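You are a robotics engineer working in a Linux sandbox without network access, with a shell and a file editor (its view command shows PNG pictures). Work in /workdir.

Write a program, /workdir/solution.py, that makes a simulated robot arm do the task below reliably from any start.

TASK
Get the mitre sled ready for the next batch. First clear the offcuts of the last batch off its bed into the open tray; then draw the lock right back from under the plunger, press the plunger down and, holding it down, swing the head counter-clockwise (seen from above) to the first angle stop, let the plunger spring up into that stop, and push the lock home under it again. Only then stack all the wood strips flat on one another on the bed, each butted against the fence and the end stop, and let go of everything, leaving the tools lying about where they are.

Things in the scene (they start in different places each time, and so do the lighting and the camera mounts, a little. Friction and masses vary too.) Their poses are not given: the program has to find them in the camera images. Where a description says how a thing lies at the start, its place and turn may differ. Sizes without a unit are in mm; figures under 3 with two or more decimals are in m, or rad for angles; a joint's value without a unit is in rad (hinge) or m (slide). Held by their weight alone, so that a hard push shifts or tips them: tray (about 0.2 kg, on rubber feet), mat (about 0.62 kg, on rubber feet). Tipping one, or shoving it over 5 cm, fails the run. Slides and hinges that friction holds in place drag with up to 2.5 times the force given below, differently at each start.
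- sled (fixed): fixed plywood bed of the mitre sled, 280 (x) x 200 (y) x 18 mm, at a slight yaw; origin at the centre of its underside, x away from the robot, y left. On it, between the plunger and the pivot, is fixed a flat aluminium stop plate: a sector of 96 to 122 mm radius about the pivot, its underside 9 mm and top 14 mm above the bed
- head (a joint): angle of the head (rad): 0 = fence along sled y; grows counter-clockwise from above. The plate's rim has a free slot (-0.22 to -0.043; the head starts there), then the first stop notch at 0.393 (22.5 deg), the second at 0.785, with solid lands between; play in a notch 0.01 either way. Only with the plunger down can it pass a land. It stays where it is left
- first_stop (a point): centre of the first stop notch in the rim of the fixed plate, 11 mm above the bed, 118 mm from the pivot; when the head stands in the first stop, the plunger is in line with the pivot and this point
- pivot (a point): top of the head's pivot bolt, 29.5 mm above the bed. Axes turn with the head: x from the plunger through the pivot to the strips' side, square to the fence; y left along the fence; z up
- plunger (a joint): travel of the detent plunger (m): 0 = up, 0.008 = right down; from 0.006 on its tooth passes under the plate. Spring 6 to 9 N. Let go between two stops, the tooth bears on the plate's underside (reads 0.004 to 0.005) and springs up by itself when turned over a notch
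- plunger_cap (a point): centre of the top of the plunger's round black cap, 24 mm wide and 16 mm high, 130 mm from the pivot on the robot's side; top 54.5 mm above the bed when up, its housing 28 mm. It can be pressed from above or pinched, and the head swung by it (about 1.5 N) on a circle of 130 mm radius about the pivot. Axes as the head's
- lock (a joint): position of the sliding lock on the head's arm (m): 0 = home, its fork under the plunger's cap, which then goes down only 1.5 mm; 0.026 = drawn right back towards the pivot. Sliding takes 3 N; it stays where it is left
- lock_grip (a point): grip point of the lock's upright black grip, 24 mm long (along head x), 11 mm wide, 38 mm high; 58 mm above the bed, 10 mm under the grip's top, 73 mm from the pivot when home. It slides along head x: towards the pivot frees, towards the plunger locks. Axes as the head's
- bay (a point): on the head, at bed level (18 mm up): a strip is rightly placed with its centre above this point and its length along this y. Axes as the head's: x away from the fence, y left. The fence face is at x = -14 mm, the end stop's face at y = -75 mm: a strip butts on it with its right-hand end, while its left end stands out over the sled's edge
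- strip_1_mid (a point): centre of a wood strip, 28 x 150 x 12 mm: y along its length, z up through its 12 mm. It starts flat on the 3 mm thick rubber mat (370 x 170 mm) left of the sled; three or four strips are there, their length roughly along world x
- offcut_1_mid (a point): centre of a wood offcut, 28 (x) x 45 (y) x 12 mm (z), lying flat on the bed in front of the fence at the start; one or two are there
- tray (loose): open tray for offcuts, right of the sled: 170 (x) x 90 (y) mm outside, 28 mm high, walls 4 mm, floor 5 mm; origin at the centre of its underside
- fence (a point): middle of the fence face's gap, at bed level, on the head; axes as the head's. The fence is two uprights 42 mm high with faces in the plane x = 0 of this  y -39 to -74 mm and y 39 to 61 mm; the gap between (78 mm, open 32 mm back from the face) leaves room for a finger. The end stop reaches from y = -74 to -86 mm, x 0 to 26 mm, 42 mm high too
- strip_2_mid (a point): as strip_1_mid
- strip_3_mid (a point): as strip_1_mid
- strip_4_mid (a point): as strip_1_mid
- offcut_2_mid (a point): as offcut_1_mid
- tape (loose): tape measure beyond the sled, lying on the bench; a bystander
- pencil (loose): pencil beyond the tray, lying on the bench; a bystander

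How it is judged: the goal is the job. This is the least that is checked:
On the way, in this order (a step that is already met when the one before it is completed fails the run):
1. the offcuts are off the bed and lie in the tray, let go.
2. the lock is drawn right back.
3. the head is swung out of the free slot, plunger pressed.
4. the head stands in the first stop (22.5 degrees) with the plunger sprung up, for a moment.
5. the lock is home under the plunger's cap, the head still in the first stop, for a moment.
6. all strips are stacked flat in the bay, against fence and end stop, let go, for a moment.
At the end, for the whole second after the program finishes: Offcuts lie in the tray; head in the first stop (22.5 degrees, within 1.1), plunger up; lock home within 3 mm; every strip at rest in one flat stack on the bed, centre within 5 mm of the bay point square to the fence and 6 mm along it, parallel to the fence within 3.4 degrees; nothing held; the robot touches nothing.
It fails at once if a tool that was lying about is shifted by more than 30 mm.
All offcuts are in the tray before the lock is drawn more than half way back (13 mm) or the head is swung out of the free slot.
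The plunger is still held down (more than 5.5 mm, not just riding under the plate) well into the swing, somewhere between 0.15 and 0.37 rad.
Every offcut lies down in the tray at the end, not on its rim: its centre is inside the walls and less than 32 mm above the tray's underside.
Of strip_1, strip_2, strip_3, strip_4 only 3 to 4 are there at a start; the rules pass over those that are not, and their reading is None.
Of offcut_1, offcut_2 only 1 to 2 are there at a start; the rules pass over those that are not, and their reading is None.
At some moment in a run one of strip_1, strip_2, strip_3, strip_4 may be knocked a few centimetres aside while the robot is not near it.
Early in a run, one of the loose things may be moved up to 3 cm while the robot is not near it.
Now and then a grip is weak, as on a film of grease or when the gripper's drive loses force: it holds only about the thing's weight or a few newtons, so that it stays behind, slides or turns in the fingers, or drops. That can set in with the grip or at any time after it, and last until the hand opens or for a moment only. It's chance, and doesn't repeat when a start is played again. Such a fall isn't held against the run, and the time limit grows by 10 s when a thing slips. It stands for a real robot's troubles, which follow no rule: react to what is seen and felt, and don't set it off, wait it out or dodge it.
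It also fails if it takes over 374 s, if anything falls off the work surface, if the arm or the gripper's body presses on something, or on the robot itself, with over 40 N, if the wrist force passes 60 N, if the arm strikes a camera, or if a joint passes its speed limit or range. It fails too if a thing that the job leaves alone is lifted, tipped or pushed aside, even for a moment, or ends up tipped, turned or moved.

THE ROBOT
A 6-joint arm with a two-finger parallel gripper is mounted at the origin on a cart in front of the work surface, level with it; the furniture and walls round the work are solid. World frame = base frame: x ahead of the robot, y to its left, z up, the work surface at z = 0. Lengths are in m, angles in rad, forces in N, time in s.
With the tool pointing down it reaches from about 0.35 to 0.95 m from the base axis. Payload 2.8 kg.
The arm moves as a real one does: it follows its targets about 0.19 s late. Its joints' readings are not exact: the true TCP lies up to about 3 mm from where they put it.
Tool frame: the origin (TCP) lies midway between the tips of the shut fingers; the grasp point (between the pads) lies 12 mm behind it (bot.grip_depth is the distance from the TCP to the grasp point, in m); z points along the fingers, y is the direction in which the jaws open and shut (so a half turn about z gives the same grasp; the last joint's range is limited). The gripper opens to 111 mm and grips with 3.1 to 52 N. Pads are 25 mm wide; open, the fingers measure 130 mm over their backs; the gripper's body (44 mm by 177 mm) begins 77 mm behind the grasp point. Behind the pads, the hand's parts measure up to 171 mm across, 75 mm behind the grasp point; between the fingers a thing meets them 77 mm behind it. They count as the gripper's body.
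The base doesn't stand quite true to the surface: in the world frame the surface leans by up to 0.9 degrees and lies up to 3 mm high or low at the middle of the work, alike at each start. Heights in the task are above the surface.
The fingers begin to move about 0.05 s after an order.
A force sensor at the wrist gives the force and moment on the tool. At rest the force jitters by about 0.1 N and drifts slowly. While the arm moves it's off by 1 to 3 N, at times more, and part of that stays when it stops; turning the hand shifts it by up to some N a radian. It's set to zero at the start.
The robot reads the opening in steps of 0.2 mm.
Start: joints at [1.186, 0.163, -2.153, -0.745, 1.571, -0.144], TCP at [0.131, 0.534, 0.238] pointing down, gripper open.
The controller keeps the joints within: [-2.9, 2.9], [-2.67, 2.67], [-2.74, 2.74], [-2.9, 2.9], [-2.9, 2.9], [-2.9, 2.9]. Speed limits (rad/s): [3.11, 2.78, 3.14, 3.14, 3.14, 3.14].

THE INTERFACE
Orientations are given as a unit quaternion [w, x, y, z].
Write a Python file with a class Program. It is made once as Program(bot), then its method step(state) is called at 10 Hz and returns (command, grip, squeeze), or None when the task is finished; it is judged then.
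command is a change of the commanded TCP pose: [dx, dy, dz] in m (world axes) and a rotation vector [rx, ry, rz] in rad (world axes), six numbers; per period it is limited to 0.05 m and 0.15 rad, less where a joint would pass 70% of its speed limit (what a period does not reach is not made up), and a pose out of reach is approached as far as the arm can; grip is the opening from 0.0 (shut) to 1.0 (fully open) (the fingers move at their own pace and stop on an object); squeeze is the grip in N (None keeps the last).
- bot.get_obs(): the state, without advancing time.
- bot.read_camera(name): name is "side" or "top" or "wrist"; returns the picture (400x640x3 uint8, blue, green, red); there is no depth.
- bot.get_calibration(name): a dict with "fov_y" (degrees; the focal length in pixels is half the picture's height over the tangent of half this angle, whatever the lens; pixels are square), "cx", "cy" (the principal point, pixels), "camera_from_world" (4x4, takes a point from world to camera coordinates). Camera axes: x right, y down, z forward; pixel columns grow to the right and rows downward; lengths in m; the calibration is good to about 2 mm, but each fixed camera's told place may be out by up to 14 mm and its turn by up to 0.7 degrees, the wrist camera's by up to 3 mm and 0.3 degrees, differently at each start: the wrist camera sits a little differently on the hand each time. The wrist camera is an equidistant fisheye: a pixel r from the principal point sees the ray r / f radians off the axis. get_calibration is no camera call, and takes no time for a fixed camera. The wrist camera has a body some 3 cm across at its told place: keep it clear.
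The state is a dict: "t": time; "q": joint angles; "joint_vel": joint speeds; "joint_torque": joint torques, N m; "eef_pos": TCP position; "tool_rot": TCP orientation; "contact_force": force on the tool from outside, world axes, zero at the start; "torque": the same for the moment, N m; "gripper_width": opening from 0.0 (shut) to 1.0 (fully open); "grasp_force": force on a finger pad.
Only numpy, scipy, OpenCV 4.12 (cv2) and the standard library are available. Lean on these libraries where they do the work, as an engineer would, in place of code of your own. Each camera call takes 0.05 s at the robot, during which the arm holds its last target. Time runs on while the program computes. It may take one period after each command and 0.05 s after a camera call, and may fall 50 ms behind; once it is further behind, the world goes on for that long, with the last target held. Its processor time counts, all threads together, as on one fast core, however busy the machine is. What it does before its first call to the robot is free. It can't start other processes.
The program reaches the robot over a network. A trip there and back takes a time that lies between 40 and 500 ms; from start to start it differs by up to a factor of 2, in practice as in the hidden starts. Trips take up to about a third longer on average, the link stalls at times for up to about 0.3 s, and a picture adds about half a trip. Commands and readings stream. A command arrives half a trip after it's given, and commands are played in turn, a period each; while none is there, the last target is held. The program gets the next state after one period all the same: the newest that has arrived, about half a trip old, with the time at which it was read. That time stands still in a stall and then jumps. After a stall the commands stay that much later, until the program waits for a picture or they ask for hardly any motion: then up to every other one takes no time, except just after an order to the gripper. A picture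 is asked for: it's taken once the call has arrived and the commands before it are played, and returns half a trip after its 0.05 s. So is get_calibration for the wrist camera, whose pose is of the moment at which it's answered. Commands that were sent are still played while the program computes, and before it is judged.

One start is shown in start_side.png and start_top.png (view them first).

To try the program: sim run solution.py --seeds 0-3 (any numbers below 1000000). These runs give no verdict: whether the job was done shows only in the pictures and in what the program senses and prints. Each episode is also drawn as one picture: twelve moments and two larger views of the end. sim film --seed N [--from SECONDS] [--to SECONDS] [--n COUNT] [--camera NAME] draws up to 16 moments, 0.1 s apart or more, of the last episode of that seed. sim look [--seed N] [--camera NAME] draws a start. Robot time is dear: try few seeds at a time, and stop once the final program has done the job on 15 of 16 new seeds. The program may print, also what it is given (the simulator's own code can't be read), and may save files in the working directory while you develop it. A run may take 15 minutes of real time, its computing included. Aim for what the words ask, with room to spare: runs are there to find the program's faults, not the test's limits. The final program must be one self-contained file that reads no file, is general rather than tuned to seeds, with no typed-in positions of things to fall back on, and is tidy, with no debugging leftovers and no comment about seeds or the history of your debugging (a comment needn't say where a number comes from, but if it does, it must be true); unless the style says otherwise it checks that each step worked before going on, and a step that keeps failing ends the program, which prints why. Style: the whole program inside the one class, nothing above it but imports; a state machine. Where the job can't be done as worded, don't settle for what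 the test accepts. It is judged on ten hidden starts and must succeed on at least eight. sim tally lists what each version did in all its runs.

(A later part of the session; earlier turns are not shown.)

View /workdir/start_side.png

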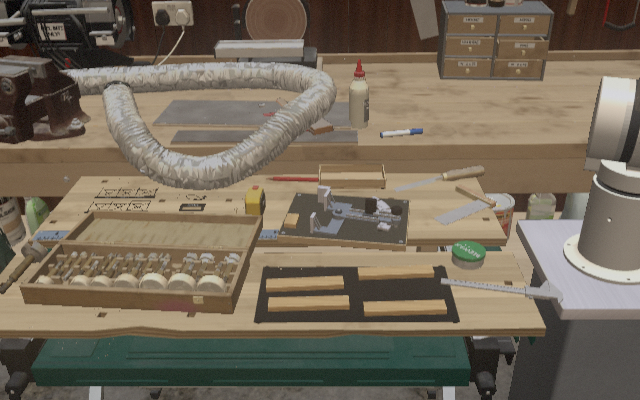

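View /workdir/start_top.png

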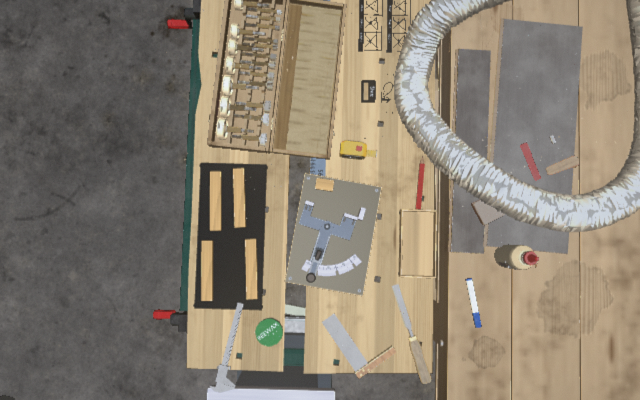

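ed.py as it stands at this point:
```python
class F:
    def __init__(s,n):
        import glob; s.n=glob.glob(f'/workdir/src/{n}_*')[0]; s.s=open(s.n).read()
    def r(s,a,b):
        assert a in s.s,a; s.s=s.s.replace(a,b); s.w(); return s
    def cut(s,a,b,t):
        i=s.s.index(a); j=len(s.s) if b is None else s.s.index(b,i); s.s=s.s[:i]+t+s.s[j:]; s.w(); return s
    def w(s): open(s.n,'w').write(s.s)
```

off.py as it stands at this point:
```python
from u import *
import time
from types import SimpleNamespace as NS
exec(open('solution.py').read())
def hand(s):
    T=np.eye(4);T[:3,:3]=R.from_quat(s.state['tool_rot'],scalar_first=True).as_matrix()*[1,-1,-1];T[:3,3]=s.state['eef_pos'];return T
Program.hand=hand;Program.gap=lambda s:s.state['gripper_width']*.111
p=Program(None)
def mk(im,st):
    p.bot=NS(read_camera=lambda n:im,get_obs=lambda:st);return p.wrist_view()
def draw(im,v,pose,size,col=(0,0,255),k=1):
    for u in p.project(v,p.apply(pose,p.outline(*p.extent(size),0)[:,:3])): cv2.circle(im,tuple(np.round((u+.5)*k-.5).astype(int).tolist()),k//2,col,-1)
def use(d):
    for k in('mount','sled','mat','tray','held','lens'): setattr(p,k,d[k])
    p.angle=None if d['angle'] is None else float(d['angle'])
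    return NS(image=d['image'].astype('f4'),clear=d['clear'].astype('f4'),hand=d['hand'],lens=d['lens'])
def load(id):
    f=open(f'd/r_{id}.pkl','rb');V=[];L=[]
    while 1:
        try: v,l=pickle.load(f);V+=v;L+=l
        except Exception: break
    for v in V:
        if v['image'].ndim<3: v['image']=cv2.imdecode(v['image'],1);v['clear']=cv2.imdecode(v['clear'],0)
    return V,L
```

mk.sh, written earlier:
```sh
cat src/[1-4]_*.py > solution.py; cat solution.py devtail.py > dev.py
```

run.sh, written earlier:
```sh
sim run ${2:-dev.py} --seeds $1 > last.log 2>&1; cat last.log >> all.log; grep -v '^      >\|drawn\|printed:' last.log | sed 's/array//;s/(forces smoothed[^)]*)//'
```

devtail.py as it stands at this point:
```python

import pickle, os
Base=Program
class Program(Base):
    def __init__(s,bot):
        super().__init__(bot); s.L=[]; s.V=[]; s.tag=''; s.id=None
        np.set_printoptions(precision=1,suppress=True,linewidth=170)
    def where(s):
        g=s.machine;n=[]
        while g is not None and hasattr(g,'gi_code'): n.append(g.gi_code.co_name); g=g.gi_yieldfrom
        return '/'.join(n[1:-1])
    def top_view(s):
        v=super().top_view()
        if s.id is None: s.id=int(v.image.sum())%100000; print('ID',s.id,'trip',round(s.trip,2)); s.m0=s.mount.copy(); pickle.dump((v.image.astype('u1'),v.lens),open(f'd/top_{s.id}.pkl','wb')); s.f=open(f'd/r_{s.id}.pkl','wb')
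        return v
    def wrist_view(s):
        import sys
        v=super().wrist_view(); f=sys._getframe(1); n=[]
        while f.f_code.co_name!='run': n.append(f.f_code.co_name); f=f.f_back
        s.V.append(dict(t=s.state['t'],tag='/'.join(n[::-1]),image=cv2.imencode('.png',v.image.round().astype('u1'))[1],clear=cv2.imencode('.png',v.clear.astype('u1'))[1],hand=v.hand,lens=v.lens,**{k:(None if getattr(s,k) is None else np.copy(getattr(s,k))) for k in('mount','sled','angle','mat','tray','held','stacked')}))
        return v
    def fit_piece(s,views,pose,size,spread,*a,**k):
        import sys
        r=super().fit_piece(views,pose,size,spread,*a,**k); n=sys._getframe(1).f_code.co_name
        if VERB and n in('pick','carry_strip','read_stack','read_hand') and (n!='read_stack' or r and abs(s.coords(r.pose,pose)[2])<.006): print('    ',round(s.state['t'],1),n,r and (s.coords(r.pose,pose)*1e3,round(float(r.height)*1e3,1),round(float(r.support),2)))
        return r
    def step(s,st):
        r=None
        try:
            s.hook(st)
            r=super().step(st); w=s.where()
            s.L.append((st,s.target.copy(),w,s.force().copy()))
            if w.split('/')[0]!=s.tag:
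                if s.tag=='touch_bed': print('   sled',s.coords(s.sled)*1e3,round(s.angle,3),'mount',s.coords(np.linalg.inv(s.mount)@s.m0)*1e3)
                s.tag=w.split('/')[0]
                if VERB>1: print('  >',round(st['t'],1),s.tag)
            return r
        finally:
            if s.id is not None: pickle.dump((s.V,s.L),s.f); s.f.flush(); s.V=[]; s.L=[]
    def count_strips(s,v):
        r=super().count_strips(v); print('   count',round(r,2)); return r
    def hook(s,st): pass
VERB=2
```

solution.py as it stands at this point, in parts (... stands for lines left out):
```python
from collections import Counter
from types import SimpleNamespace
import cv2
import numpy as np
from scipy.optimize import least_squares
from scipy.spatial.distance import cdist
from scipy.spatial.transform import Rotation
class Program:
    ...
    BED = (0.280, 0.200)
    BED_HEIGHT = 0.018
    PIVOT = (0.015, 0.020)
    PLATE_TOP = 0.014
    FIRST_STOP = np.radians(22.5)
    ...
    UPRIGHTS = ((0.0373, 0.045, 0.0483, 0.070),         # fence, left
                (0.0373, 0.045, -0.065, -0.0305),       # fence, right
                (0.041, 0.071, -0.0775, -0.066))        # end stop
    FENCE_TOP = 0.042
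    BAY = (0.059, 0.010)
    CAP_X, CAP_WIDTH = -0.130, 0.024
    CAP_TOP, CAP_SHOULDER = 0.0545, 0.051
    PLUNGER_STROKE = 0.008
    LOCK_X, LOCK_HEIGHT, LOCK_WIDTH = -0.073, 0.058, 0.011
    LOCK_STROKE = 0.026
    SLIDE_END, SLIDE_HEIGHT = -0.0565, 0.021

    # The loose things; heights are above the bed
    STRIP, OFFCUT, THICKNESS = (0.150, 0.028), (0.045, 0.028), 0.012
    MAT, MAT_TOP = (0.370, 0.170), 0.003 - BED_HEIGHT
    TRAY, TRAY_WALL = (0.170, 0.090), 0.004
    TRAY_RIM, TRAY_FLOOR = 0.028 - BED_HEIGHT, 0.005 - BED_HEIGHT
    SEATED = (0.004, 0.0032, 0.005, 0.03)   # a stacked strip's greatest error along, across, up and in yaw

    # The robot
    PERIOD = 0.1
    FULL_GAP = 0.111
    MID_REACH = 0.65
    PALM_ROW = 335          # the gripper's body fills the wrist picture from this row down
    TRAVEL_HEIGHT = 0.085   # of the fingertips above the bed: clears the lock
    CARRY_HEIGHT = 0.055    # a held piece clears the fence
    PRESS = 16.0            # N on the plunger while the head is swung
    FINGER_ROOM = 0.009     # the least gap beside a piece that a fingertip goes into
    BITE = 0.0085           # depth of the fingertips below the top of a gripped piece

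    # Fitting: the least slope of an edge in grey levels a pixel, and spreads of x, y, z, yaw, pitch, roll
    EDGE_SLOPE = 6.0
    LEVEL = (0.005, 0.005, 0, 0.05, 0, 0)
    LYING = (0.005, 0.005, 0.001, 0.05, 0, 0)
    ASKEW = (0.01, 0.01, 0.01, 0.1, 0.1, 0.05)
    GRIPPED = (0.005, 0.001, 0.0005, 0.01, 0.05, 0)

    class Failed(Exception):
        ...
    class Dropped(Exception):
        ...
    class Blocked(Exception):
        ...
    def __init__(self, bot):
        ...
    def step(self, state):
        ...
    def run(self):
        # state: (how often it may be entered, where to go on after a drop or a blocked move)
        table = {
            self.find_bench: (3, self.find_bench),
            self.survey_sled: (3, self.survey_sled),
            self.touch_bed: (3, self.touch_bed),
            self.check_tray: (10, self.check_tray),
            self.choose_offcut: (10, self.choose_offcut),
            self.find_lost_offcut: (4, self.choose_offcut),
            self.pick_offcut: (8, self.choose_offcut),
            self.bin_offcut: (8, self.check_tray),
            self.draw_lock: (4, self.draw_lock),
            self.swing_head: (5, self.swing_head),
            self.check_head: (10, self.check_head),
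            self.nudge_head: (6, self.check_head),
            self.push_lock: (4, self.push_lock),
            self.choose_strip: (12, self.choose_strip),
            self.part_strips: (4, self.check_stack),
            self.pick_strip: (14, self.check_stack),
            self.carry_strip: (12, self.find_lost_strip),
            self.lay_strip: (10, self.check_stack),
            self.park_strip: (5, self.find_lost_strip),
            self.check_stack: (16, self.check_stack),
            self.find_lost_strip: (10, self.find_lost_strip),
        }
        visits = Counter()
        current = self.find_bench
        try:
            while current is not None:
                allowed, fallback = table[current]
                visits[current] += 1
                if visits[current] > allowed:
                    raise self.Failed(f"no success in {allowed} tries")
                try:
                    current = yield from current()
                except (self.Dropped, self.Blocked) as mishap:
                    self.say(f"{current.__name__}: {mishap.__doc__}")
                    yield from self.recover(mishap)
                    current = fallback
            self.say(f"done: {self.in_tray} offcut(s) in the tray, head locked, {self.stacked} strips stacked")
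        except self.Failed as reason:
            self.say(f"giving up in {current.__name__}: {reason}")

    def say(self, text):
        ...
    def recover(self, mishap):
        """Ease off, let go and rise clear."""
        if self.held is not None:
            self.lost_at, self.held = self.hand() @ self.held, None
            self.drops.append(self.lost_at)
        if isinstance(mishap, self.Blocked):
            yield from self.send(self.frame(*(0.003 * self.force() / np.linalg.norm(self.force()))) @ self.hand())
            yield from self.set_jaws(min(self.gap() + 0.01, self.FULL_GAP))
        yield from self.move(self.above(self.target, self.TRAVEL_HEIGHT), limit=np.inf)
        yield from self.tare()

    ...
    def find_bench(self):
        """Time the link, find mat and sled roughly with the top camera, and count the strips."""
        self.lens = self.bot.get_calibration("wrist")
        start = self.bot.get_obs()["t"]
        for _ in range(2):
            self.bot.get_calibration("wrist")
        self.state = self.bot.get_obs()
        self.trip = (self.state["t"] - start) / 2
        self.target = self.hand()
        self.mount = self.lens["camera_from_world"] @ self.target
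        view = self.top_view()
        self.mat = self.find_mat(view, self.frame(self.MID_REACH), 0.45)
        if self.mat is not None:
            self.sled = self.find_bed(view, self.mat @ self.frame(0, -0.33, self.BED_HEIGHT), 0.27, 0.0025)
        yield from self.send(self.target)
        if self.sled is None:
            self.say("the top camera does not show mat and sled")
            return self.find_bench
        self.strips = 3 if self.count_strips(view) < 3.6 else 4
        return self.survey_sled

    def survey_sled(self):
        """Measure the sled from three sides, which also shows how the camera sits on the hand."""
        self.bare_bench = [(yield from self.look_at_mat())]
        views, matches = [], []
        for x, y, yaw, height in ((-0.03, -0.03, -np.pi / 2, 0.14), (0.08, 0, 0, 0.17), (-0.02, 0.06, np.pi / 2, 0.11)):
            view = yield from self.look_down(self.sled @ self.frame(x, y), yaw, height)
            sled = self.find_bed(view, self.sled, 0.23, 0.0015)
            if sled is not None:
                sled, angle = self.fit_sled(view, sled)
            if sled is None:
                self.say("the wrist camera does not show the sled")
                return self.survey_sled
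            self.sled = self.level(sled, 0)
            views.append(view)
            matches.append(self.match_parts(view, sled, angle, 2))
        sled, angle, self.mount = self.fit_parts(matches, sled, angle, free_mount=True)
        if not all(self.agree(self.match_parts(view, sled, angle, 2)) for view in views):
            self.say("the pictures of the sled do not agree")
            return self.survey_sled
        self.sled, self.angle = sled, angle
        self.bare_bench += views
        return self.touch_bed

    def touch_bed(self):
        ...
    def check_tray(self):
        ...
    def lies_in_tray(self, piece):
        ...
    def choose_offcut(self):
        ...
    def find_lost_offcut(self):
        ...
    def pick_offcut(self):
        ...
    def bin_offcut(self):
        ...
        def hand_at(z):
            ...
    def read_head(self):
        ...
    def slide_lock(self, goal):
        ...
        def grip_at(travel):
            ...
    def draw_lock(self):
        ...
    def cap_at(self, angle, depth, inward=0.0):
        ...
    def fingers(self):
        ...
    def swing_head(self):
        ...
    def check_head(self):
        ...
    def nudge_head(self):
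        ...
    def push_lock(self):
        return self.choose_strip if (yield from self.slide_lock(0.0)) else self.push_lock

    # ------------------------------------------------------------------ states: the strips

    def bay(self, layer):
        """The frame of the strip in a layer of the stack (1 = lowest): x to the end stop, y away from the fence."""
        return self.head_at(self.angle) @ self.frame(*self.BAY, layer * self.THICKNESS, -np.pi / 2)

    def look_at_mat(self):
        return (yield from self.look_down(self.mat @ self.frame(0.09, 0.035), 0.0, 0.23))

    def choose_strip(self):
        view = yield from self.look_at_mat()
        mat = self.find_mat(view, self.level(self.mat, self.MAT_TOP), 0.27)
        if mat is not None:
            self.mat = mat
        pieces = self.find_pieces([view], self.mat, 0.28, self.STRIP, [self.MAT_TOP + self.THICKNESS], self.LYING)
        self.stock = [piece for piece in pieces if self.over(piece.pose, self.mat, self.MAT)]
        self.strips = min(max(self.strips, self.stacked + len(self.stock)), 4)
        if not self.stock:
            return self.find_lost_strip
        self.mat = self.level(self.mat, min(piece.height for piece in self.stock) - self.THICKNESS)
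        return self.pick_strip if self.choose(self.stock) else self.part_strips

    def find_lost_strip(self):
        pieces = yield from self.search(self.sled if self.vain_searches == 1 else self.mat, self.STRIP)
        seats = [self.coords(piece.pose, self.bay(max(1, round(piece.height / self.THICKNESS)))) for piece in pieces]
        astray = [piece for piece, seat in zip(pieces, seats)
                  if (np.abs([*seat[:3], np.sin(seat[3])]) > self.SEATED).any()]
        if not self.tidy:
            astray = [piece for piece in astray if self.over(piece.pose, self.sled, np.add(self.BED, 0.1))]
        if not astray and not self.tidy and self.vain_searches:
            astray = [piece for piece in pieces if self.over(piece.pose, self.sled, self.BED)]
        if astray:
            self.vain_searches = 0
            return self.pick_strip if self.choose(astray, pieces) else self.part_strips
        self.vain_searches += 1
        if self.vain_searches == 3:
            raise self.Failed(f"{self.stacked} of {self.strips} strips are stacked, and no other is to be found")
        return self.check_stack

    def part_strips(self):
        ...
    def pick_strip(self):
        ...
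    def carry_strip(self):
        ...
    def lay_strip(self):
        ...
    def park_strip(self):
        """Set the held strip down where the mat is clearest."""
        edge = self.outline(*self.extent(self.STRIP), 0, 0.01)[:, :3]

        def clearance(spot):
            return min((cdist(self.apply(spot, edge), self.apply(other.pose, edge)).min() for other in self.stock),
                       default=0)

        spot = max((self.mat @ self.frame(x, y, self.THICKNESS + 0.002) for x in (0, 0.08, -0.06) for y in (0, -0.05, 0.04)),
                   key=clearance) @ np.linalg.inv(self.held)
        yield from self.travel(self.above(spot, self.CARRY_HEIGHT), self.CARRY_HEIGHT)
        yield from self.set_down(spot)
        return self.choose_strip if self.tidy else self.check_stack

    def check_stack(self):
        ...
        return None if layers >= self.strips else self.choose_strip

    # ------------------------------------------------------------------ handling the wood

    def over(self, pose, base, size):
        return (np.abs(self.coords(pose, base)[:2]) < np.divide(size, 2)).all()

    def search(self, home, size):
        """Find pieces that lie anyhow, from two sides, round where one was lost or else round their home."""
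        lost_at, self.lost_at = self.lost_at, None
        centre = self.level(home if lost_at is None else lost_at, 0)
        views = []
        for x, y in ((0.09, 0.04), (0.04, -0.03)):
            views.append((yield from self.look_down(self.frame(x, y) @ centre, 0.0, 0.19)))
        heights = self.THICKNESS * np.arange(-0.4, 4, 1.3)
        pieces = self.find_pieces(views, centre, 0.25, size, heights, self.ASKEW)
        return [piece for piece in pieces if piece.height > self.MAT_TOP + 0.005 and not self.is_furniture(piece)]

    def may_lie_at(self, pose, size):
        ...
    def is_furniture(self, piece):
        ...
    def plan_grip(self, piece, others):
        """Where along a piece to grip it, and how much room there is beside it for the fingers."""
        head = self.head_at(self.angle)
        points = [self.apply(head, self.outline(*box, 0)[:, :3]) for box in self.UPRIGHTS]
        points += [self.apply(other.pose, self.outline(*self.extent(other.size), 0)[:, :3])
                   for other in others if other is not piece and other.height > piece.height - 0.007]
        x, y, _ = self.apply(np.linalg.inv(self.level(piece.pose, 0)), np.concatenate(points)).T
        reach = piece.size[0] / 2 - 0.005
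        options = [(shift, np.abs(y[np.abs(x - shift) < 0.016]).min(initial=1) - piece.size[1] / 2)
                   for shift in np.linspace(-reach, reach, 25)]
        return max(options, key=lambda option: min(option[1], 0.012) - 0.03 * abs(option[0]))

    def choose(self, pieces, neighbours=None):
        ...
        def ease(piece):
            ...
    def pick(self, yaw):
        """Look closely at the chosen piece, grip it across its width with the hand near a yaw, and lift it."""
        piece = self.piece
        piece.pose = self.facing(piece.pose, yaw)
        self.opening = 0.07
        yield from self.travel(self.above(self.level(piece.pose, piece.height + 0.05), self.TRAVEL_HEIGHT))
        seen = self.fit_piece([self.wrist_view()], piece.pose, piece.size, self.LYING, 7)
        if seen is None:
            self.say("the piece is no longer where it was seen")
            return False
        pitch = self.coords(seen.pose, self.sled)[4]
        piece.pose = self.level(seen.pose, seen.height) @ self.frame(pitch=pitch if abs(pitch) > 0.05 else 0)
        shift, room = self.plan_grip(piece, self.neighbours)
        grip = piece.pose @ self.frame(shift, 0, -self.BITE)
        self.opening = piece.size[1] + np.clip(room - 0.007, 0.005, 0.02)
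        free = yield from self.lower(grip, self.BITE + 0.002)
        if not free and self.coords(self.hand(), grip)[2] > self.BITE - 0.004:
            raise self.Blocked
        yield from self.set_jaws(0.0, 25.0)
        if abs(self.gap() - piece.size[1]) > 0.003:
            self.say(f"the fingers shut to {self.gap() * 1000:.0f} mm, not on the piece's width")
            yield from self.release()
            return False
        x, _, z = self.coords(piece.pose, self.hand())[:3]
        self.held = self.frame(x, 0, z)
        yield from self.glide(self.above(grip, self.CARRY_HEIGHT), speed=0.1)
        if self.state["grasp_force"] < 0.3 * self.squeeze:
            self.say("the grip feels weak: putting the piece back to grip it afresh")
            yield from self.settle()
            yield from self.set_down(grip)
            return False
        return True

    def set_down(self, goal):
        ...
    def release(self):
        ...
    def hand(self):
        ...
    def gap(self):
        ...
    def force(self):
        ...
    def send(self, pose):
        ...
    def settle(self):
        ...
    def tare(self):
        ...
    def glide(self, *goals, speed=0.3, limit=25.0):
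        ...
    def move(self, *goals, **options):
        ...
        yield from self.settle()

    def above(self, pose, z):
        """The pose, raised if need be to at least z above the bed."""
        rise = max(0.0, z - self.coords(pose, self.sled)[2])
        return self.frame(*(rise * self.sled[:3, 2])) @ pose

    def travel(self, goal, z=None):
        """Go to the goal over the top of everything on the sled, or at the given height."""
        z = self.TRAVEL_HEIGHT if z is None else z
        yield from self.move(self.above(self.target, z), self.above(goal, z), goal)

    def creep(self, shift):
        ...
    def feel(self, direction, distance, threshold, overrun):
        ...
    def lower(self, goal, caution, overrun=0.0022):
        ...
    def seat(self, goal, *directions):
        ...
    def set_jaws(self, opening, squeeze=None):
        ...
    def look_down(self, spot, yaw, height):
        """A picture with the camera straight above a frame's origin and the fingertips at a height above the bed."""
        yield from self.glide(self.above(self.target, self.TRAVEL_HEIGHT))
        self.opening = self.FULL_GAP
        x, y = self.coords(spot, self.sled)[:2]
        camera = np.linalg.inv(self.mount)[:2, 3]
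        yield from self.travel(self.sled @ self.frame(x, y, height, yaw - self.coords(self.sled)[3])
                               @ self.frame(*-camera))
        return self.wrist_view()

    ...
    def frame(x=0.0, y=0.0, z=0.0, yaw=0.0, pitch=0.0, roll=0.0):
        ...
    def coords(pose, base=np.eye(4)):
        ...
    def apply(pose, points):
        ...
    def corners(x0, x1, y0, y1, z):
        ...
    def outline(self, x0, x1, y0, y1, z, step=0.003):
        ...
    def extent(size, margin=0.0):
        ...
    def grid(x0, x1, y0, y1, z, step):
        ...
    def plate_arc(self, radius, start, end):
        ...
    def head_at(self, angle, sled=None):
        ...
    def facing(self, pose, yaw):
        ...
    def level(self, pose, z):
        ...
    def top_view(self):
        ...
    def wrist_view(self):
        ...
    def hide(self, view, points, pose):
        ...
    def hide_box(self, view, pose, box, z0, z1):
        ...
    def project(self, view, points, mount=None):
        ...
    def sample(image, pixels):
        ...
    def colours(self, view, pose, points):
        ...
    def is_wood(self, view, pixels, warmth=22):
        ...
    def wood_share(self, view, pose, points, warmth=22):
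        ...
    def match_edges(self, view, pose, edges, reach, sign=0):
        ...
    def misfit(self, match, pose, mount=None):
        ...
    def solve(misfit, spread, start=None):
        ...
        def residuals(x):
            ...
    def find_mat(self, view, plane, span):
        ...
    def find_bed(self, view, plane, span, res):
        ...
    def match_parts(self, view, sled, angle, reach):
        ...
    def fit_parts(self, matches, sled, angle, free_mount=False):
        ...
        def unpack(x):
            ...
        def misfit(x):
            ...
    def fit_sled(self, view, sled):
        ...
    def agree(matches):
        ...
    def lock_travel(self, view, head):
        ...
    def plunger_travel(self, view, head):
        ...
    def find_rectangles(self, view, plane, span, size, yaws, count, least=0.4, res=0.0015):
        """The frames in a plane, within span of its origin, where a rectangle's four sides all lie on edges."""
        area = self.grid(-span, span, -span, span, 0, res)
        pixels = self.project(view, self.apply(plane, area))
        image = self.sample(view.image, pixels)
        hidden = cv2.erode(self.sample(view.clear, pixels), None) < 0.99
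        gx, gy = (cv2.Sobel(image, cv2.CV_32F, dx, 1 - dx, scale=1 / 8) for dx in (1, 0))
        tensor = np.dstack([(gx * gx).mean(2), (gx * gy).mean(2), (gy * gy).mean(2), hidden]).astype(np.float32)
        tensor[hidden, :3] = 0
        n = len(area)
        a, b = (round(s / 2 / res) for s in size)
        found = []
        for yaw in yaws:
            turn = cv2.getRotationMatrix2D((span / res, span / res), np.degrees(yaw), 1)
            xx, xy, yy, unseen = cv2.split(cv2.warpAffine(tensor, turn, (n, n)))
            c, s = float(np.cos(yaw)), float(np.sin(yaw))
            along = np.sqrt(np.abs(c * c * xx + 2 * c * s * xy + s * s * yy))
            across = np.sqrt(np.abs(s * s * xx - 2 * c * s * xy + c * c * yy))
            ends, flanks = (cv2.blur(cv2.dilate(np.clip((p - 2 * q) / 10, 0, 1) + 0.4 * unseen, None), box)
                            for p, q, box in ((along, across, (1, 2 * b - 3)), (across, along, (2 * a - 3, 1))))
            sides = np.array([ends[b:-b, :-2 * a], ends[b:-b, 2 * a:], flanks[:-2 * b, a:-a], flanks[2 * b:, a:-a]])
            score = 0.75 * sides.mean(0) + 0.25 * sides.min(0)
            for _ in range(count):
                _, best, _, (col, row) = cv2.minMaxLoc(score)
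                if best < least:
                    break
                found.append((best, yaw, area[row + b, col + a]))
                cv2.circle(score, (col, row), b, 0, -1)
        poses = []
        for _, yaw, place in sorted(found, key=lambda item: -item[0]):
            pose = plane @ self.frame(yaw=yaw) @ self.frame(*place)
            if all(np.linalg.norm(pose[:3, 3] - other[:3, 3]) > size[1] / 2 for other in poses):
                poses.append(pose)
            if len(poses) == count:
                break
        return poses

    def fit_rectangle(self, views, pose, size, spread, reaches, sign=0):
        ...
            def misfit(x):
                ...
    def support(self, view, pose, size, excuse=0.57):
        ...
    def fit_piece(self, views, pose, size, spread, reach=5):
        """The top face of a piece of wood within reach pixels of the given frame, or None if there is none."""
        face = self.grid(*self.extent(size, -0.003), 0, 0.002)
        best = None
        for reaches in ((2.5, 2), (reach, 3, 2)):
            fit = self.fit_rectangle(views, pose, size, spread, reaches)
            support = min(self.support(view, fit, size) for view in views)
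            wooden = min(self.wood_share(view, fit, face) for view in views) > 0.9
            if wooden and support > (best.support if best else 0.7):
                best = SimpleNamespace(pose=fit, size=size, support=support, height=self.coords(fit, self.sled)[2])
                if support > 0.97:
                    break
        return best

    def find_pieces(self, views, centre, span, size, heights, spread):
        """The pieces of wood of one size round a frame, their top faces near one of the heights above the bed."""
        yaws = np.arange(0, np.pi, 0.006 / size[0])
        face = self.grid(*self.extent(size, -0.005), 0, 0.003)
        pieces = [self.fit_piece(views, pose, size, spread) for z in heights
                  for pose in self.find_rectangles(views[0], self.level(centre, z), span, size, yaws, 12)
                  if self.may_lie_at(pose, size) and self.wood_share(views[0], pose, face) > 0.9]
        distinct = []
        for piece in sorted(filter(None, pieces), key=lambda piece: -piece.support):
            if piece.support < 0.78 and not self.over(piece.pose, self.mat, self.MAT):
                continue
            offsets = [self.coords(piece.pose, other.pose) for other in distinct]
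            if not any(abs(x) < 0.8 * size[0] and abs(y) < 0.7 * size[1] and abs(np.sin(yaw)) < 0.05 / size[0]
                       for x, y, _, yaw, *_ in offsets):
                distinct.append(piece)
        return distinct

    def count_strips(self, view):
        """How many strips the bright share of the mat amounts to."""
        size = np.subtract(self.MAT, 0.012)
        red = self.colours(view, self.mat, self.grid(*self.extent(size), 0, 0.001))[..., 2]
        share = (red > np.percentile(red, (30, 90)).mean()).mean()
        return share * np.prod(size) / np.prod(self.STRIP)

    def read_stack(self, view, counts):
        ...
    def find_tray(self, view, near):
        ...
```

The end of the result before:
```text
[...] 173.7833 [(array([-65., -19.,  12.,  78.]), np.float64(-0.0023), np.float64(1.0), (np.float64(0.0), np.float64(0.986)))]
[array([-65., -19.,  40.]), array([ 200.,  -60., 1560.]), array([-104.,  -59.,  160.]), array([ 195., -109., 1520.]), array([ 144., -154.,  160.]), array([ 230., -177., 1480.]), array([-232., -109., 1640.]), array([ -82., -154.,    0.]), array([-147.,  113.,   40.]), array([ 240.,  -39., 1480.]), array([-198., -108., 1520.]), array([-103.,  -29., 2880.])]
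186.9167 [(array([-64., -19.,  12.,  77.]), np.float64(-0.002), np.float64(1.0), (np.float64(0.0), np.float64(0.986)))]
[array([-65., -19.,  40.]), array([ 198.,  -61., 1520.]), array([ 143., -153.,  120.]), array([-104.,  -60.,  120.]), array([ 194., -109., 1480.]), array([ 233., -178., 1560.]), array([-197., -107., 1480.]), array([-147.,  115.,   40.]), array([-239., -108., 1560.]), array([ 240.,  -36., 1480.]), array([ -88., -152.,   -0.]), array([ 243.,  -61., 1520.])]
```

```bash
cd /workdir; python3 - <<'E'
from ed import F
v=F(4);s=F(2);m=F(3);h=F(1)
h.r("    MID_REACH = 0.65\n","    MID_REACH = 0.65\n    NEAR_REACH = 0.40       # nearer to the base than this, the elbow is at the end of its range\n")
h.r("    TRAY, TRAY_WALL","    SAFE_LANE = (0.015, 0.028)  # a strip further left of the mat's middle is close to the bench's edge\n    TRAY, TRAY_WALL")
v.r("cv2.dilate(np.clip((p - 2 * q) / 10, 0, 1) + 0.4 * unseen, None)","cv2.dilate(strength(p - 2 * q) + 0.4 * unseen, None)")
v.r('''        area = self.grid(-span, span, -span, span, 0, res)
        pixels =''','''        def strength(slope):
            return np.clip(slope / 8, 0, 0.8) + np.clip(slope / 150, 0, 0.2)

        area = self.grid(-span, span, -span, span, 0, res)
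        pixels =''')
v.r("            if all(np.linalg.norm(pose[:3, 3] - other[:3, 3]) > size[1] / 2 for other in poses):","            if all(np.linalg.norm(pose[:3, 3] - other[:3, 3]) > size[1] / 2\n                   or abs(pose[:3, 0] @ other[:3, 1]) * size[0] > size[1] / 2 for other in poses):")
v.r("size, yaws, 12)","size, yaws, 30)")
v.r("best = SimpleNamespace(pose=fit, size=size, support=support, height=self.coords(fit, self.sled)[2])","best = SimpleNamespace(pose=fit, size=size, support=support, view=views[0],\n                                       height=self.coords(fit, self.sled)[2])")
v.cut("        pieces = [self.fit_piece(views, pose, size, spread) for z","    def count_strips",'''
        def same(pose, other):
            x, y, _, yaw = self.coords(pose, other.pose)[:4]
            return abs(x) < 0.8 * size[0] and abs(y) < 0.7 * size[1] and abs(np.sin(yaw)) * size[0] < 0.05

        pieces = []
        for z in heights:
            for pose in self.find_rectangles(views[0], self.level(centre, z), span, size, yaws, 30):
                known = any(other.support > 0.95 and same(pose, other) for other in pieces)
                if not known and self.may_lie_at(pose, size) and self.wood_share(views[0], pose, face) > 0.9:
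                    piece = self.fit_piece(views, pose, size, spread)
                    if piece and (piece.support > 0.78 or self.over(piece.pose, self.mat, self.MAT)):
                        pieces.append(piece)
        distinct = []
        for piece in sorted(pieces, key=lambda piece: -piece.support):
            if not any(same(piece.pose, other) for other in distinct):
                distinct.append(piece)
        return distinct

''')
m.r('''    def travel(self''','''    def in_reach(self, pose):
        """The pose, moved away from the base if need be."""
        pose = pose.copy()
        pose[:2, 3] *= max(1.0, self.NEAR_REACH / np.linalg.norm(pose[:2, 3]))
        return pose

    def travel(self''')
m.cut("        yield from self.travel(self.sled @ self.frame(x, y, height","        return self.wrist_view()",'''        hand = self.sled @ self.frame(x, y, height, yaw - self.coords(self.sled)[3]) @ self.frame(*-camera)
        yield from self.travel(self.in_reach(hand))
''')
s.r("yield from self.travel(self.above(self.level(piece.pose, piece.height + 0.05), self.TRAVEL_HEIGHT))","yield from self.travel(self.in_reach(self.level(piece.pose, max(piece.height + 0.05, self.TRAVEL_HEIGHT))))")
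s.r("np.linalg.norm(self.force()))) @ self.hand())","np.linalg.norm(self.force()))) @ self.target)")
s.cut("        x, y, _ = self.apply(np.linalg.inv(self.level(piece.pose, 0))","        return max(options",'''        if piece.height < self.MAT_TOP + 1.7 * self.THICKNESS:
            # On the dark mat any wood beside the piece is in the way, whether or not its outline was made out.
            beside = self.grid(*self.extent(piece.size, 0.025), 0, 0.001)
            beside = self.apply(piece.pose, beside[np.abs(beside[:, 0, 1]) > piece.size[1] / 2 + 0.0045])
            wood = beside[self.is_wood(piece.view, self.project(piece.view, beside))]
            on_mat = np.abs(self.apply(np.linalg.inv(self.mat), wood)[:, :2]) < np.divide(self.MAT, 2) - 0.01
            points.append(wood[on_mat.all(1)])
        x, y, _ = self.apply(np.linalg.inv(self.level(piece.pose, 0)), np.concatenate(points)).T
        reach = piece.size[0] / 2 - 0.005
        options = [(shift, np.abs(y[np.abs(x - shift) < 0.016]).min(initial=1) - piece.size[1] / 2)
                   for shift in np.linspace(-reach, reach, 25)
                   if np.linalg.norm(self.apply(piece.pose, (shift, 0, 0))[:2]) > self.NEAR_REACH]
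''').r("- 0.03 * abs(option[0]))","- 0.03 * abs(option[0]), default=(0, 0))")
s.r("        grip = piece.pose @ self.frame(shift","        if room < 0.7 * self.FINGER_ROOM:\n            self.say(\"there is no room for the fingers beside the piece\")\n            return False\n        grip = piece.pose @ self.frame(shift")
s.cut("    def look_at_mat","        self.strips = min(",'''    def look_at_mat(self):
        """Find the mat and the strips that lie flat on or beside it. Gives the picture."""
        view = yield from self.look_down(self.mat @ self.frame(0.09, 0.035), 0.0, 0.23)
        mat = self.find_mat(view, self.level(self.mat, self.MAT_TOP), 0.27)
        if mat is not None:
            self.mat = mat
        pieces = self.find_pieces([view], self.mat, 0.28, self.STRIP, [self.MAT_TOP + self.THICKNESS], self.LYING)
        self.stock = [piece for piece in pieces
                      if self.over(piece.pose, self.mat, np.add(self.MAT, (0, 0.08))) and not self.is_furniture(piece)]
        return view

    def choose_strip(self):
        yield from self.look_at_mat()
''')
s.r("        self.strips = min(max(self.strips, self.stacked + len(self.stock)), 4)\n","        on_mat = [piece for piece in self.stock if self.over(piece.pose, self.mat, self.MAT)]\n        self.strips = min(max(self.strips, self.stacked + len(on_mat)), 4)\n")
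s.r("self.choose(self.stock) else","self.choose(on_mat or self.stock, self.stock) else")
s.r("        self.bare_bench = [(yield from self.look_at_mat())]\n","")
s.r('''else 4
        return self.survey_sled
''','''else 4
        return self.secure_strips

    def secure_strips(self):
        """Slide the strips along the mat's outer side inwards: from there a knock sends them off the bench."""
        view = yield from self.look_at_mat()
        self.bare_bench = self.bare_bench or [view]
        self.stock = [piece for piece in self.stock if self.over(piece.pose, self.mat, self.MAT)]
        inner, outer = self.SAFE_LANE
        exposed = [piece for piece in self.stock if self.coords(piece.pose, self.mat)[1] > outer + 0.004]
        if not exposed:
            return self.survey_sled
        for piece in sorted(exposed, key=lambda piece: -self.coords(piece.pose, self.mat)[1]):
            x, y = self.coords(piece.pose, self.mat)[:2]
            others = [other for other in self.stock if other not in exposed]
            goal = max(np.linspace(inner, outer - 0.002, 6),
                       key=lambda lane: min(self.clearance(self.mat @ self.frame(x, lane), others), 0.018))
            start = self.level(self.mat @ self.frame(x, y + 0.032), self.MAT_TOP + 0.006)
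            end = self.level(self.mat @ self.frame(x, goal + 0.019), self.MAT_TOP + 0.006)
            self.opening = 0.0
            yield from self.glide(self.above(self.target, 0.025), self.above(start, 0.025))
            yield from self.glide(start, end, end @ self.frame(y=0.005), speed=0.05, limit=8)
        return self.secure_strips
''')
s.r("            self.survey_sled: (","            self.secure_strips: (4, self.survey_sled),\n            self.survey_sled: (")
s.cut("        edge = self.outline(*self.extent(self.STRIP), 0, 0.01)","        yield from self.travel(self.above(spot",'''        spots = [self.mat @ self.frame(x, y, self.THICKNESS + 0.002) for x in (0, 0.08, -0.06) for y in (0, -0.05, 0.03)]
        spot = max(spots, key=lambda spot: self.clearance(spot, self.stock)) @ np.linalg.inv(self.held)
        spot = self.in_reach(spot)
''')
s.r("    def search(self",'''    def clearance(self, spot, others):
        """The gap, seen from above, between a strip at the spot and the nearest of the others."""
        edge = self.outline(*self.extent(self.STRIP), 0, 0.006)[:, :3]
        return min((cdist(self.apply(spot, edge)[:, :2], self.apply(other.pose, edge)[:, :2]).min()
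                    for other in others), default=1)

    def search(self''')
E
sh mk.sh; cat > t10.py <<'E'
from off import *
import sys
for id in sys.argv[1:]:
  V,L=load(id);p.bare_bench=[use(d) for d in V[:5]]
  for d in V:
    if 'choose_strip' in d['tag']:
        v=use(d);t=time.process_time();p.mat=p.find_mat(v,p.level(p.mat,-.015),.27);P=p.find_pieces([v],p.mat,.28,p.STRIP,[-.003],p.LYING)
        P=[q for q in P if p.over(q.pose,p.mat,np.add(p.MAT,(0,.08)))]
        print(id,round(d['t']),[(*(p.coords(q.pose,p.mat)[:2]*1e3).round().astype(int).tolist(),round(float(q.support),2),'F' if p.is_furniture(q) else (np.array(p.plan_grip(q,P))*1e3).astype(int).tolist()) for q in P],round(time.process_time()-t,1))
E
python3 t10.py 1152 96032 76888 66824 29456 67984
```

```text
1152 119 [(-83, -52, 1.0, [0, 4]), (-64, -18, 1.0, [0, 4]), (90, -33, 1.0, [0, 245])] 0.6
1152 147 [(-83, -52, 1.0, [0, 4]), (-65, -18, 1.0, [0, 4])] 0.6
1152 161 [(-65, -18, 1.0, [52, 986]), (-105, -52, 0.85, [0, 3])] 0.7
1152 174 [(-65, -18, 1.0, [52, 986]), (-105, -54, 0.85, [58, 6])] 0.8
1152 187 [(-65, -18, 1.0, [52, 986]), (-105, -55, 0.88, [64, 8])] 0.8
96032 125 [(-96, 43, 1.0, [0, 67]), (88, 8, 1.0, [0, 181]), (-95, -53, 1.0, [0, 67])] 0.6
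96032 156 [(-96, 43, 1.0, [0, 986]), (88, 8, 1.0, [0, 181])] 0.6
96032 185 [(-96, 43, 1.0, [0, 986])] 0.6
96032 213 [] 0.6
96032 223 [] 0.5
76888 120 [(25, -9, 1.0, [0, 986]), (-96, -57, 1.0, [0, 986])] 0.6
76888 146 [(25, -10, 1.0, [0, 986])] 0.6
76888 172 [] 0.7
76888 185 [] 0.7
76888 197 [] 0.7
66824 106 [(88, -54, 1.0, [0, 237]), (-75, 53, 0.98, [0, 1]), (-63, 24, 0.96, [0, 0])] 0.8
66824 135 [(-73, 53, 0.99, [0, 0]), (-64, 24, 0.99, [0, 0])] 0.7
66824 156 [(-102, 54, 0.99, [-58, 986]), (-64, 24, 0.99, [58, 986])] 0.5
66824 181 [(-45, 18, 1.0, [40, 986]), (-101, 54, 1.0, [-40, 986])] 0.5
66824 200 [(-46, 17, 1.0, [40, 986]), (-102, 54, 1.0, [-40, 986])] 0.6
66824 220 [(82, -50, 1.0, [0, 212]), (-100, 53, 1.0, [0, 986])] 0.6
66824 248 [(-101, 53, 1.0, [0, 986])] 0.6
29456 97 [(79, 31, 1.0, [69, 986]), (56, 61, 1.0, [-69, 64]), (-83, -34, 1.0, [0, 986])] 0.6
29456 124 [(79, 31, 1.0, [69, 22]), (57, 61, 1.0, [-69, 986])] 0.5
29456 143 [(-59, -52, 1.0, [0, 986]), (57, 61, 1.0, [0, 312])] 0.6
29456 168 [(57, 61, 1.0, [0, 311])] 0.6
67984 124 [(-84, -52, 1.0, [0, 43]), (94, 58, 1.0, [0, 78]), (96, -49, 1.0, [0, 78]), (-101, 23, 1.0, [0, 45])] 0.7
67984 154 [(94, 57, 1.0, [0, 78]), (96, -49, 1.0, [0, 78]), (-101, 23, 1.0, [0, 986])] 0.6
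67984 183 [(94, 57, 1.0, [0, 212]), (-101, 23, 1.0, [0, 986])] 0.5
67984 212 [(94, 57, 1.0, [0, 212])] 0.6
```

```bash
cd /workdir; cat > t11.py <<'E'
from off import *
V,L=load(96032);o=[]
for d in V:
    if 212<d['t']<233 and 'check' not in d['tag']:
        v=use(d);C=p.find_rectangles(v,p.level(p.mat,-.003),.28,p.STRIP,np.arange(0,np.pi,.04),30);tg=p.sled@p.frame(-.001,.187,-.003)
        i=int(np.argmin([np.linalg.norm(c[:3,3]-tg[:3,3]) for c in C]));r=[]
        for e in (6,4.5,3.5):
            p.EDGE_SLOPE=e;f=p.fit_rectangle([v],C[i],p.STRIP,p.LYING,(2.5,2));E=p.outline(*p.extent(p.STRIP),0);m=p.match_edges(v,f,E,1.5)
            r.append((round(float(p.support(v,f,p.STRIP)),2),[round(float(m.found[E[:,6]==k].mean()),1) for k in range(4)]))
        print(round(d['t']),i,len(C),p.coords(C[i],p.sled)[:4],p.may_lie_at(C[i],p.STRIP),r)
        o.append(p.colours(v,p.level(p.mat,-.003),p.grid(-.06,.16,-.14,-.06,0,.0003)).astype('u1'))
cv2.imwrite('d/m.png',np.vstack([np.hstack(o[i:i+2]) for i in (0,2,4)]))
E
python3 t11.py
```

View /workdir/d/m.png

```text
213 28 30 [-0.0001  0.188  -0.003   0.1702] True [(0.55, [0.1, 0.7, 1.0, 0.9]), (0.56, [0.3, 0.8, 1.0, 0.9]), (0.53, [0.7, 0.9, 1.0, 0.9])]
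215 1 30 [ 0.0377  0.1367 -0.003   0.1707] True [(0.67, [0.9, 1.0, 1.0, 1.0]), (0.61, [1.0, 1.0, 1.0, 1.0]), (0.69, [1.0, 1.0, 1.0, 1.0])]
217 5 30 [-0.0037  0.1296 -0.003   0.1707] True [(0.35, [1.0, 0.6, 1.0, 0.8]), (0.36, [1.0, 0.8, 1.0, 0.9]), (0.36, [1.0, 0.8, 1.0, 0.9])]
223 14 30 [ 0.0146  0.1297 -0.003   0.1707] True [(0.23, [0.5, 0.8, 1.0, 0.7]), (0.29, [0.7, 0.9, 1.0, 0.7]), (0.38, [0.8, 0.9, 1.0, 0.9])]
226 7 30 [-0.0013  0.1864 -0.003   0.1707] True [(0.97, [1.0, 1.0, 1.0, 0.9]), (1.0, [1.0, 1.0, 1.0, 1.0]), (1.0, [1.0, 1.0, 1.0, 1.0])]
228 1 30 [-0.0013  0.1882 -0.003  -3.0725] True [(1.0, [1.0, 1.0, 1.0, 1.0]), (1.0, [1.0, 1.0, 1.0, 1.0]), (1.0, [1.0, 1.0, 1.0, 1.0])]
232 4 30 [-0.0028  0.1881 -0.003  -3.0725] True [(0.87, [1.0, 0.6, 0.8, 1.0]), (0.88, [1.0, 0.6, 1.0, 1.0]), (0.97, [1.0, 0.9, 1.0, 1.0])]
```

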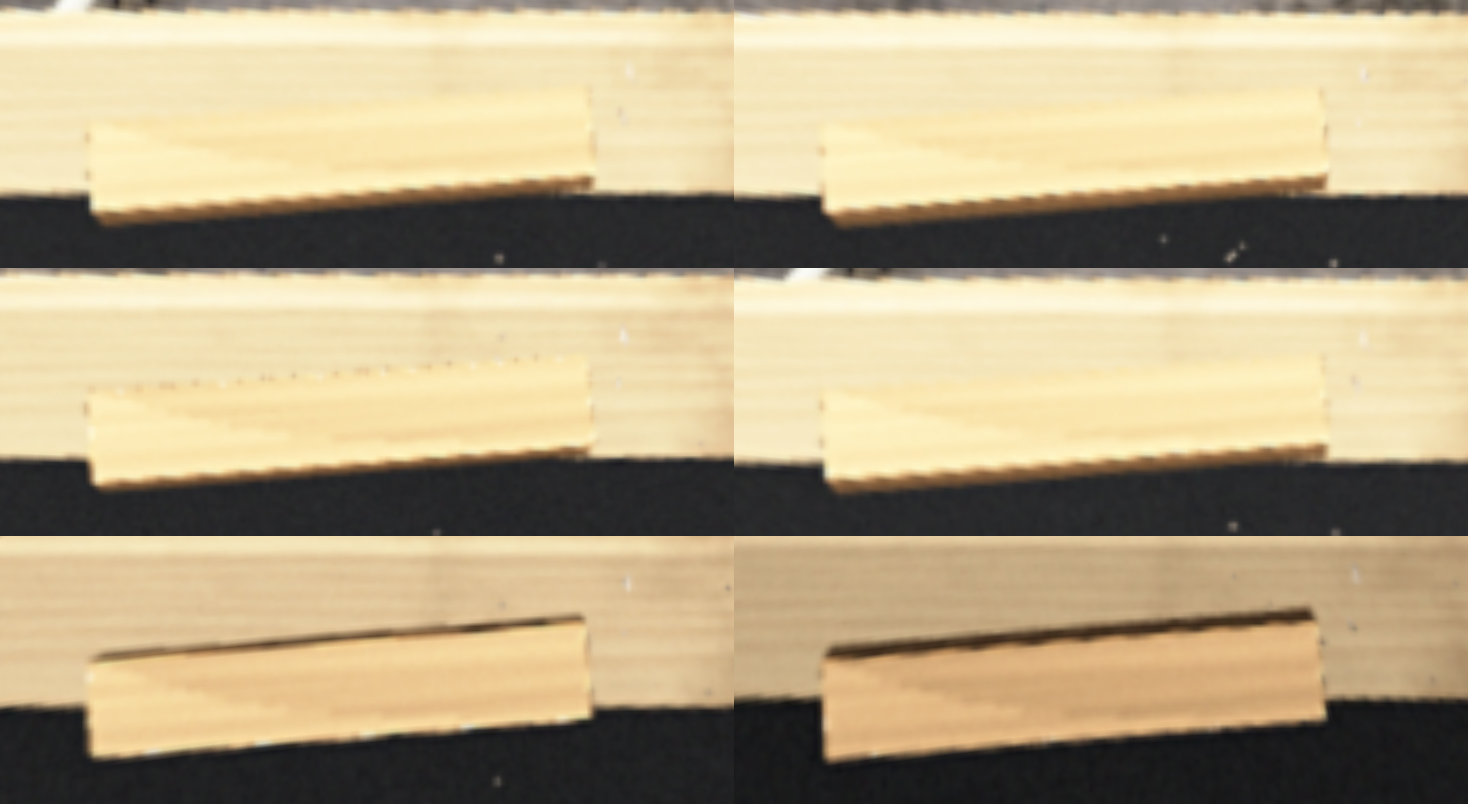

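```bash
cd /workdir; python3 - <<'E'
from ed import F
s=F(2);F(1).r("EDGE_SLOPE = 6.0","EDGE_SLOPE = 5.0")
s.r("        pieces = yield from self.search(self.sled if self.vain_searches == 1 else self.mat, self.STRIP)\n",'''        """Search from over the sled first: over the dark mat the camera washes out wood that lies on the bench."""
        homes = self.sled @ self.frame(y=0.07), self.mat, self.mat @ self.frame(-0.1, -0.08)
        pieces = yield from self.search(homes[self.vain_searches], self.STRIP)
''').r("self.vain_searches == 3:","self.vain_searches == len(homes):").r('''is to be found")
        return self.check_stack''','''is to be found")
        return self.find_lost_strip if self.tidy and not self.stock else self.check_stack''')
d=open('devtail.py').read().replace("r and abs(s.coords(r.pose,pose)[2])<.006","r and r.support>.78 and abs(s.coords(r.pose,pose)[2])<.006");open('devtail.py','w').write(d)
E
sh mk.sh; sh run.sh 1,5,6,8; grep -A8 ' ID ' last.log | grep '>' | tr -d '\n'
```

```text
seed 1: stopped at 5.34 s: the program stopped with an error, or used up its computing time (5.34 s, 0.14 s of it while the program computed)
  peaks : {'wrist_N': 0.55, 'joint_speed': 0.2}
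    Traceback (most recent call last):
      File "/workdir/dev.py", line 1199, in step
        r=super().step(st); w=s.where()
      File "/workdir/dev.py", line 97, in step
        return next(self.machine, None)
      File "/workdir/dev.py", line 134, in run
        current = yield from current()
                  ^^^^^^^^^^^^^^^^^^^^
      File "/workdir/dev.py", line 191, in secure_strips
        others = [other for other in self.stock if other not in exposed]
                                                   ^^^^^^^^^^^^^^^^^^^^
    ValueError: The truth value of an  with more than one element is ambiguous. Use a.any() or a.all()
    ID 76888 trip 0.24
       count 3.21
seed 5: ran (236.27 s, 5.47 s of it while the program computed)
  peaks : {'wrist_N': 29.44, 'joint_speed': 0.41}
    ID 1152 trip 0.3
       count 3.16
       sled [ 547.5 -166.9   17.6   22.1    7.    -2.1] -0.127 mount [-1.2  1.8  3.7  1.  -0.5 -0. ]
         27.8 pick (([-0.2,  0.3,  0.2, -0.4,  0. ,  0. ]), 12.2, 1.0)
         51.2 pick (([-0.3,  0.3,  0.5, -1.3,  0. ,  0. ]), 12.6, 1.0)
    [ 76.2 s] head at -7.36 degrees, lock at 0.3 mm, plunger at -0.2 mm
    [ 84.5 s] head at -7.30 degrees, lock at 25.8 mm, plunger at -0.5 mm
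    [100.0 s] head at 22.86 degrees, lock at 26.0 mm, plunger at 4.3 mm
    [108.5 s] head at 22.48 degrees, lock at 26.0 mm, plunger at -0.2 mm
    [117.1 s] head at 22.53 degrees, lock at -0.2 mm, plunger at -1.2 mm
         122.7 pick (([-0.4,  1.5,  1.4,  3.7,  0. , -0. ]), -0.0, 1.0)
         132.6 carry_strip (([-0.1,  0.3, -0.1, -8.5, 24.6, -0. ]), 63.4, 0.9)
         145.2 read_stack (([ 0.7, -0.3,  0.9, -0.2,  0. , -0. ]), 12.9, 1.0)
    [145.2 s] 1 of 3 strips stacked
    [147.6 s] a strip lies too close to another: pushing it out
         164.3 pick (([0.7, 0.5, 2. , 4.8, 0. , 0. ]), -0.2, 1.0)
         184.9 pick (([-0.3,  0.6,  0.6,  8.7,  0. ,  0. ]), -1.7, 0.85)
         195.0 carry_strip (([-0.1,  0.1, -0. , -8. , 14.6,  0. ]), 63.5, 0.9)
         195.0 read_stack (([-1.4,  0.1,  0.1, -1.1,  0. , -0. ]), 12.1, 0.91)
         207.9 read_stack (([-0. , -0.1,  2.6, -4.3,  0. , -0. ]), 26.6, 1.0)
    [207.9 s] 2 of 3 strips stacked
         212.8 pick (([-0.6,  1.2, -0.9, -0.4,  0. ,  0. ]), -0.0, 1.0)
         222.5 carry_strip (([-0.6,  0.2, -0.1, -7.3, 16.3,  0. ]), 63.4, 0.9)
         222.5 read_stack (([-0.9,  0. ,  0. , -1.8,  0. ,  0. ]), 24.0, 0.91)
         234.7 read_stack (([-0.9, -0.1,  2.9,  1.5,  0. , -0. ]), 38.9, 1.0)
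    [234.7 s] 3 of 3 strips stacked
    [234.7 s] done: 2 offcut(s) in the tray, head locked, 3 strips stacked
seed 6: stopped at 5.55 s: the program stopped with an error, or used up its computing time (5.55 s, 0.17 s of it while the program computed)
  peaks : {'wrist_N': 0.5, 'joint_speed': 0.2}
    Traceback (most recent call last):
      File "/workdir/dev.py", line 1199, in step
        r=super().step(st); w=s.where()
      File "/workdir/dev.py", line 97, in step
        return next(self.machine, None)
      File "/workdir/dev.py", line 134, in run
        current = yield from current()
                  ^^^^^^^^^^^^^^^^^^^^
      File "/workdir/dev.py", line 191, in secure_strips
        others = [other for other in self.stock if other not in exposed]
                                                   ^^^^^^^^^^^^^^^^^^^^
    ValueError: The truth value of an  with more than one element is ambiguous. Use a.any() or a.all()
    ID 62128 trip 0.26
       count 4.17
seed 8: stopped at 5.27 s: the program stopped with an error, or used up its computing time (5.27 s, 0.12 s of it while the program computed)
  peaks : {'wrist_N': 1.11, 'joint_speed': 0.2}
    Traceback (most recent call last):
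      File "/workdir/dev.py", line 1199, in step
        r=super().step(st); w=s.where()
      File "/workdir/dev.py", line 97, in step
        return next(self.machine, None)
      File "/workdir/dev.py", line 134, in run
        current = yield from current()
                  ^^^^^^^^^^^^^^^^^^^^
      File "/workdir/dev.py", line 191, in secure_strips
        others = [other for other in self.stock if other not in exposed]
                                                   ^^^^^^^^^^^^^^^^^^^^
    ValueError: The truth value of an  with more than one element is ambiguous. Use a.any() or a.all()
    ID 68424 trip 0.2
       count 4.27
4 run
      > 0.0 find_bench      > 1.3 secure_strips      > 0.0 find_bench      > 1.4 secure_strips      > 5.0 survey_sled      > 15.1 touch_bed      > 20.3 check_tray      > 23.0 choose_offcut      > 0.0 find_bench      > 1.4 secure_strips      > 0.0 find_bench      > 1.2 secure_strips
```

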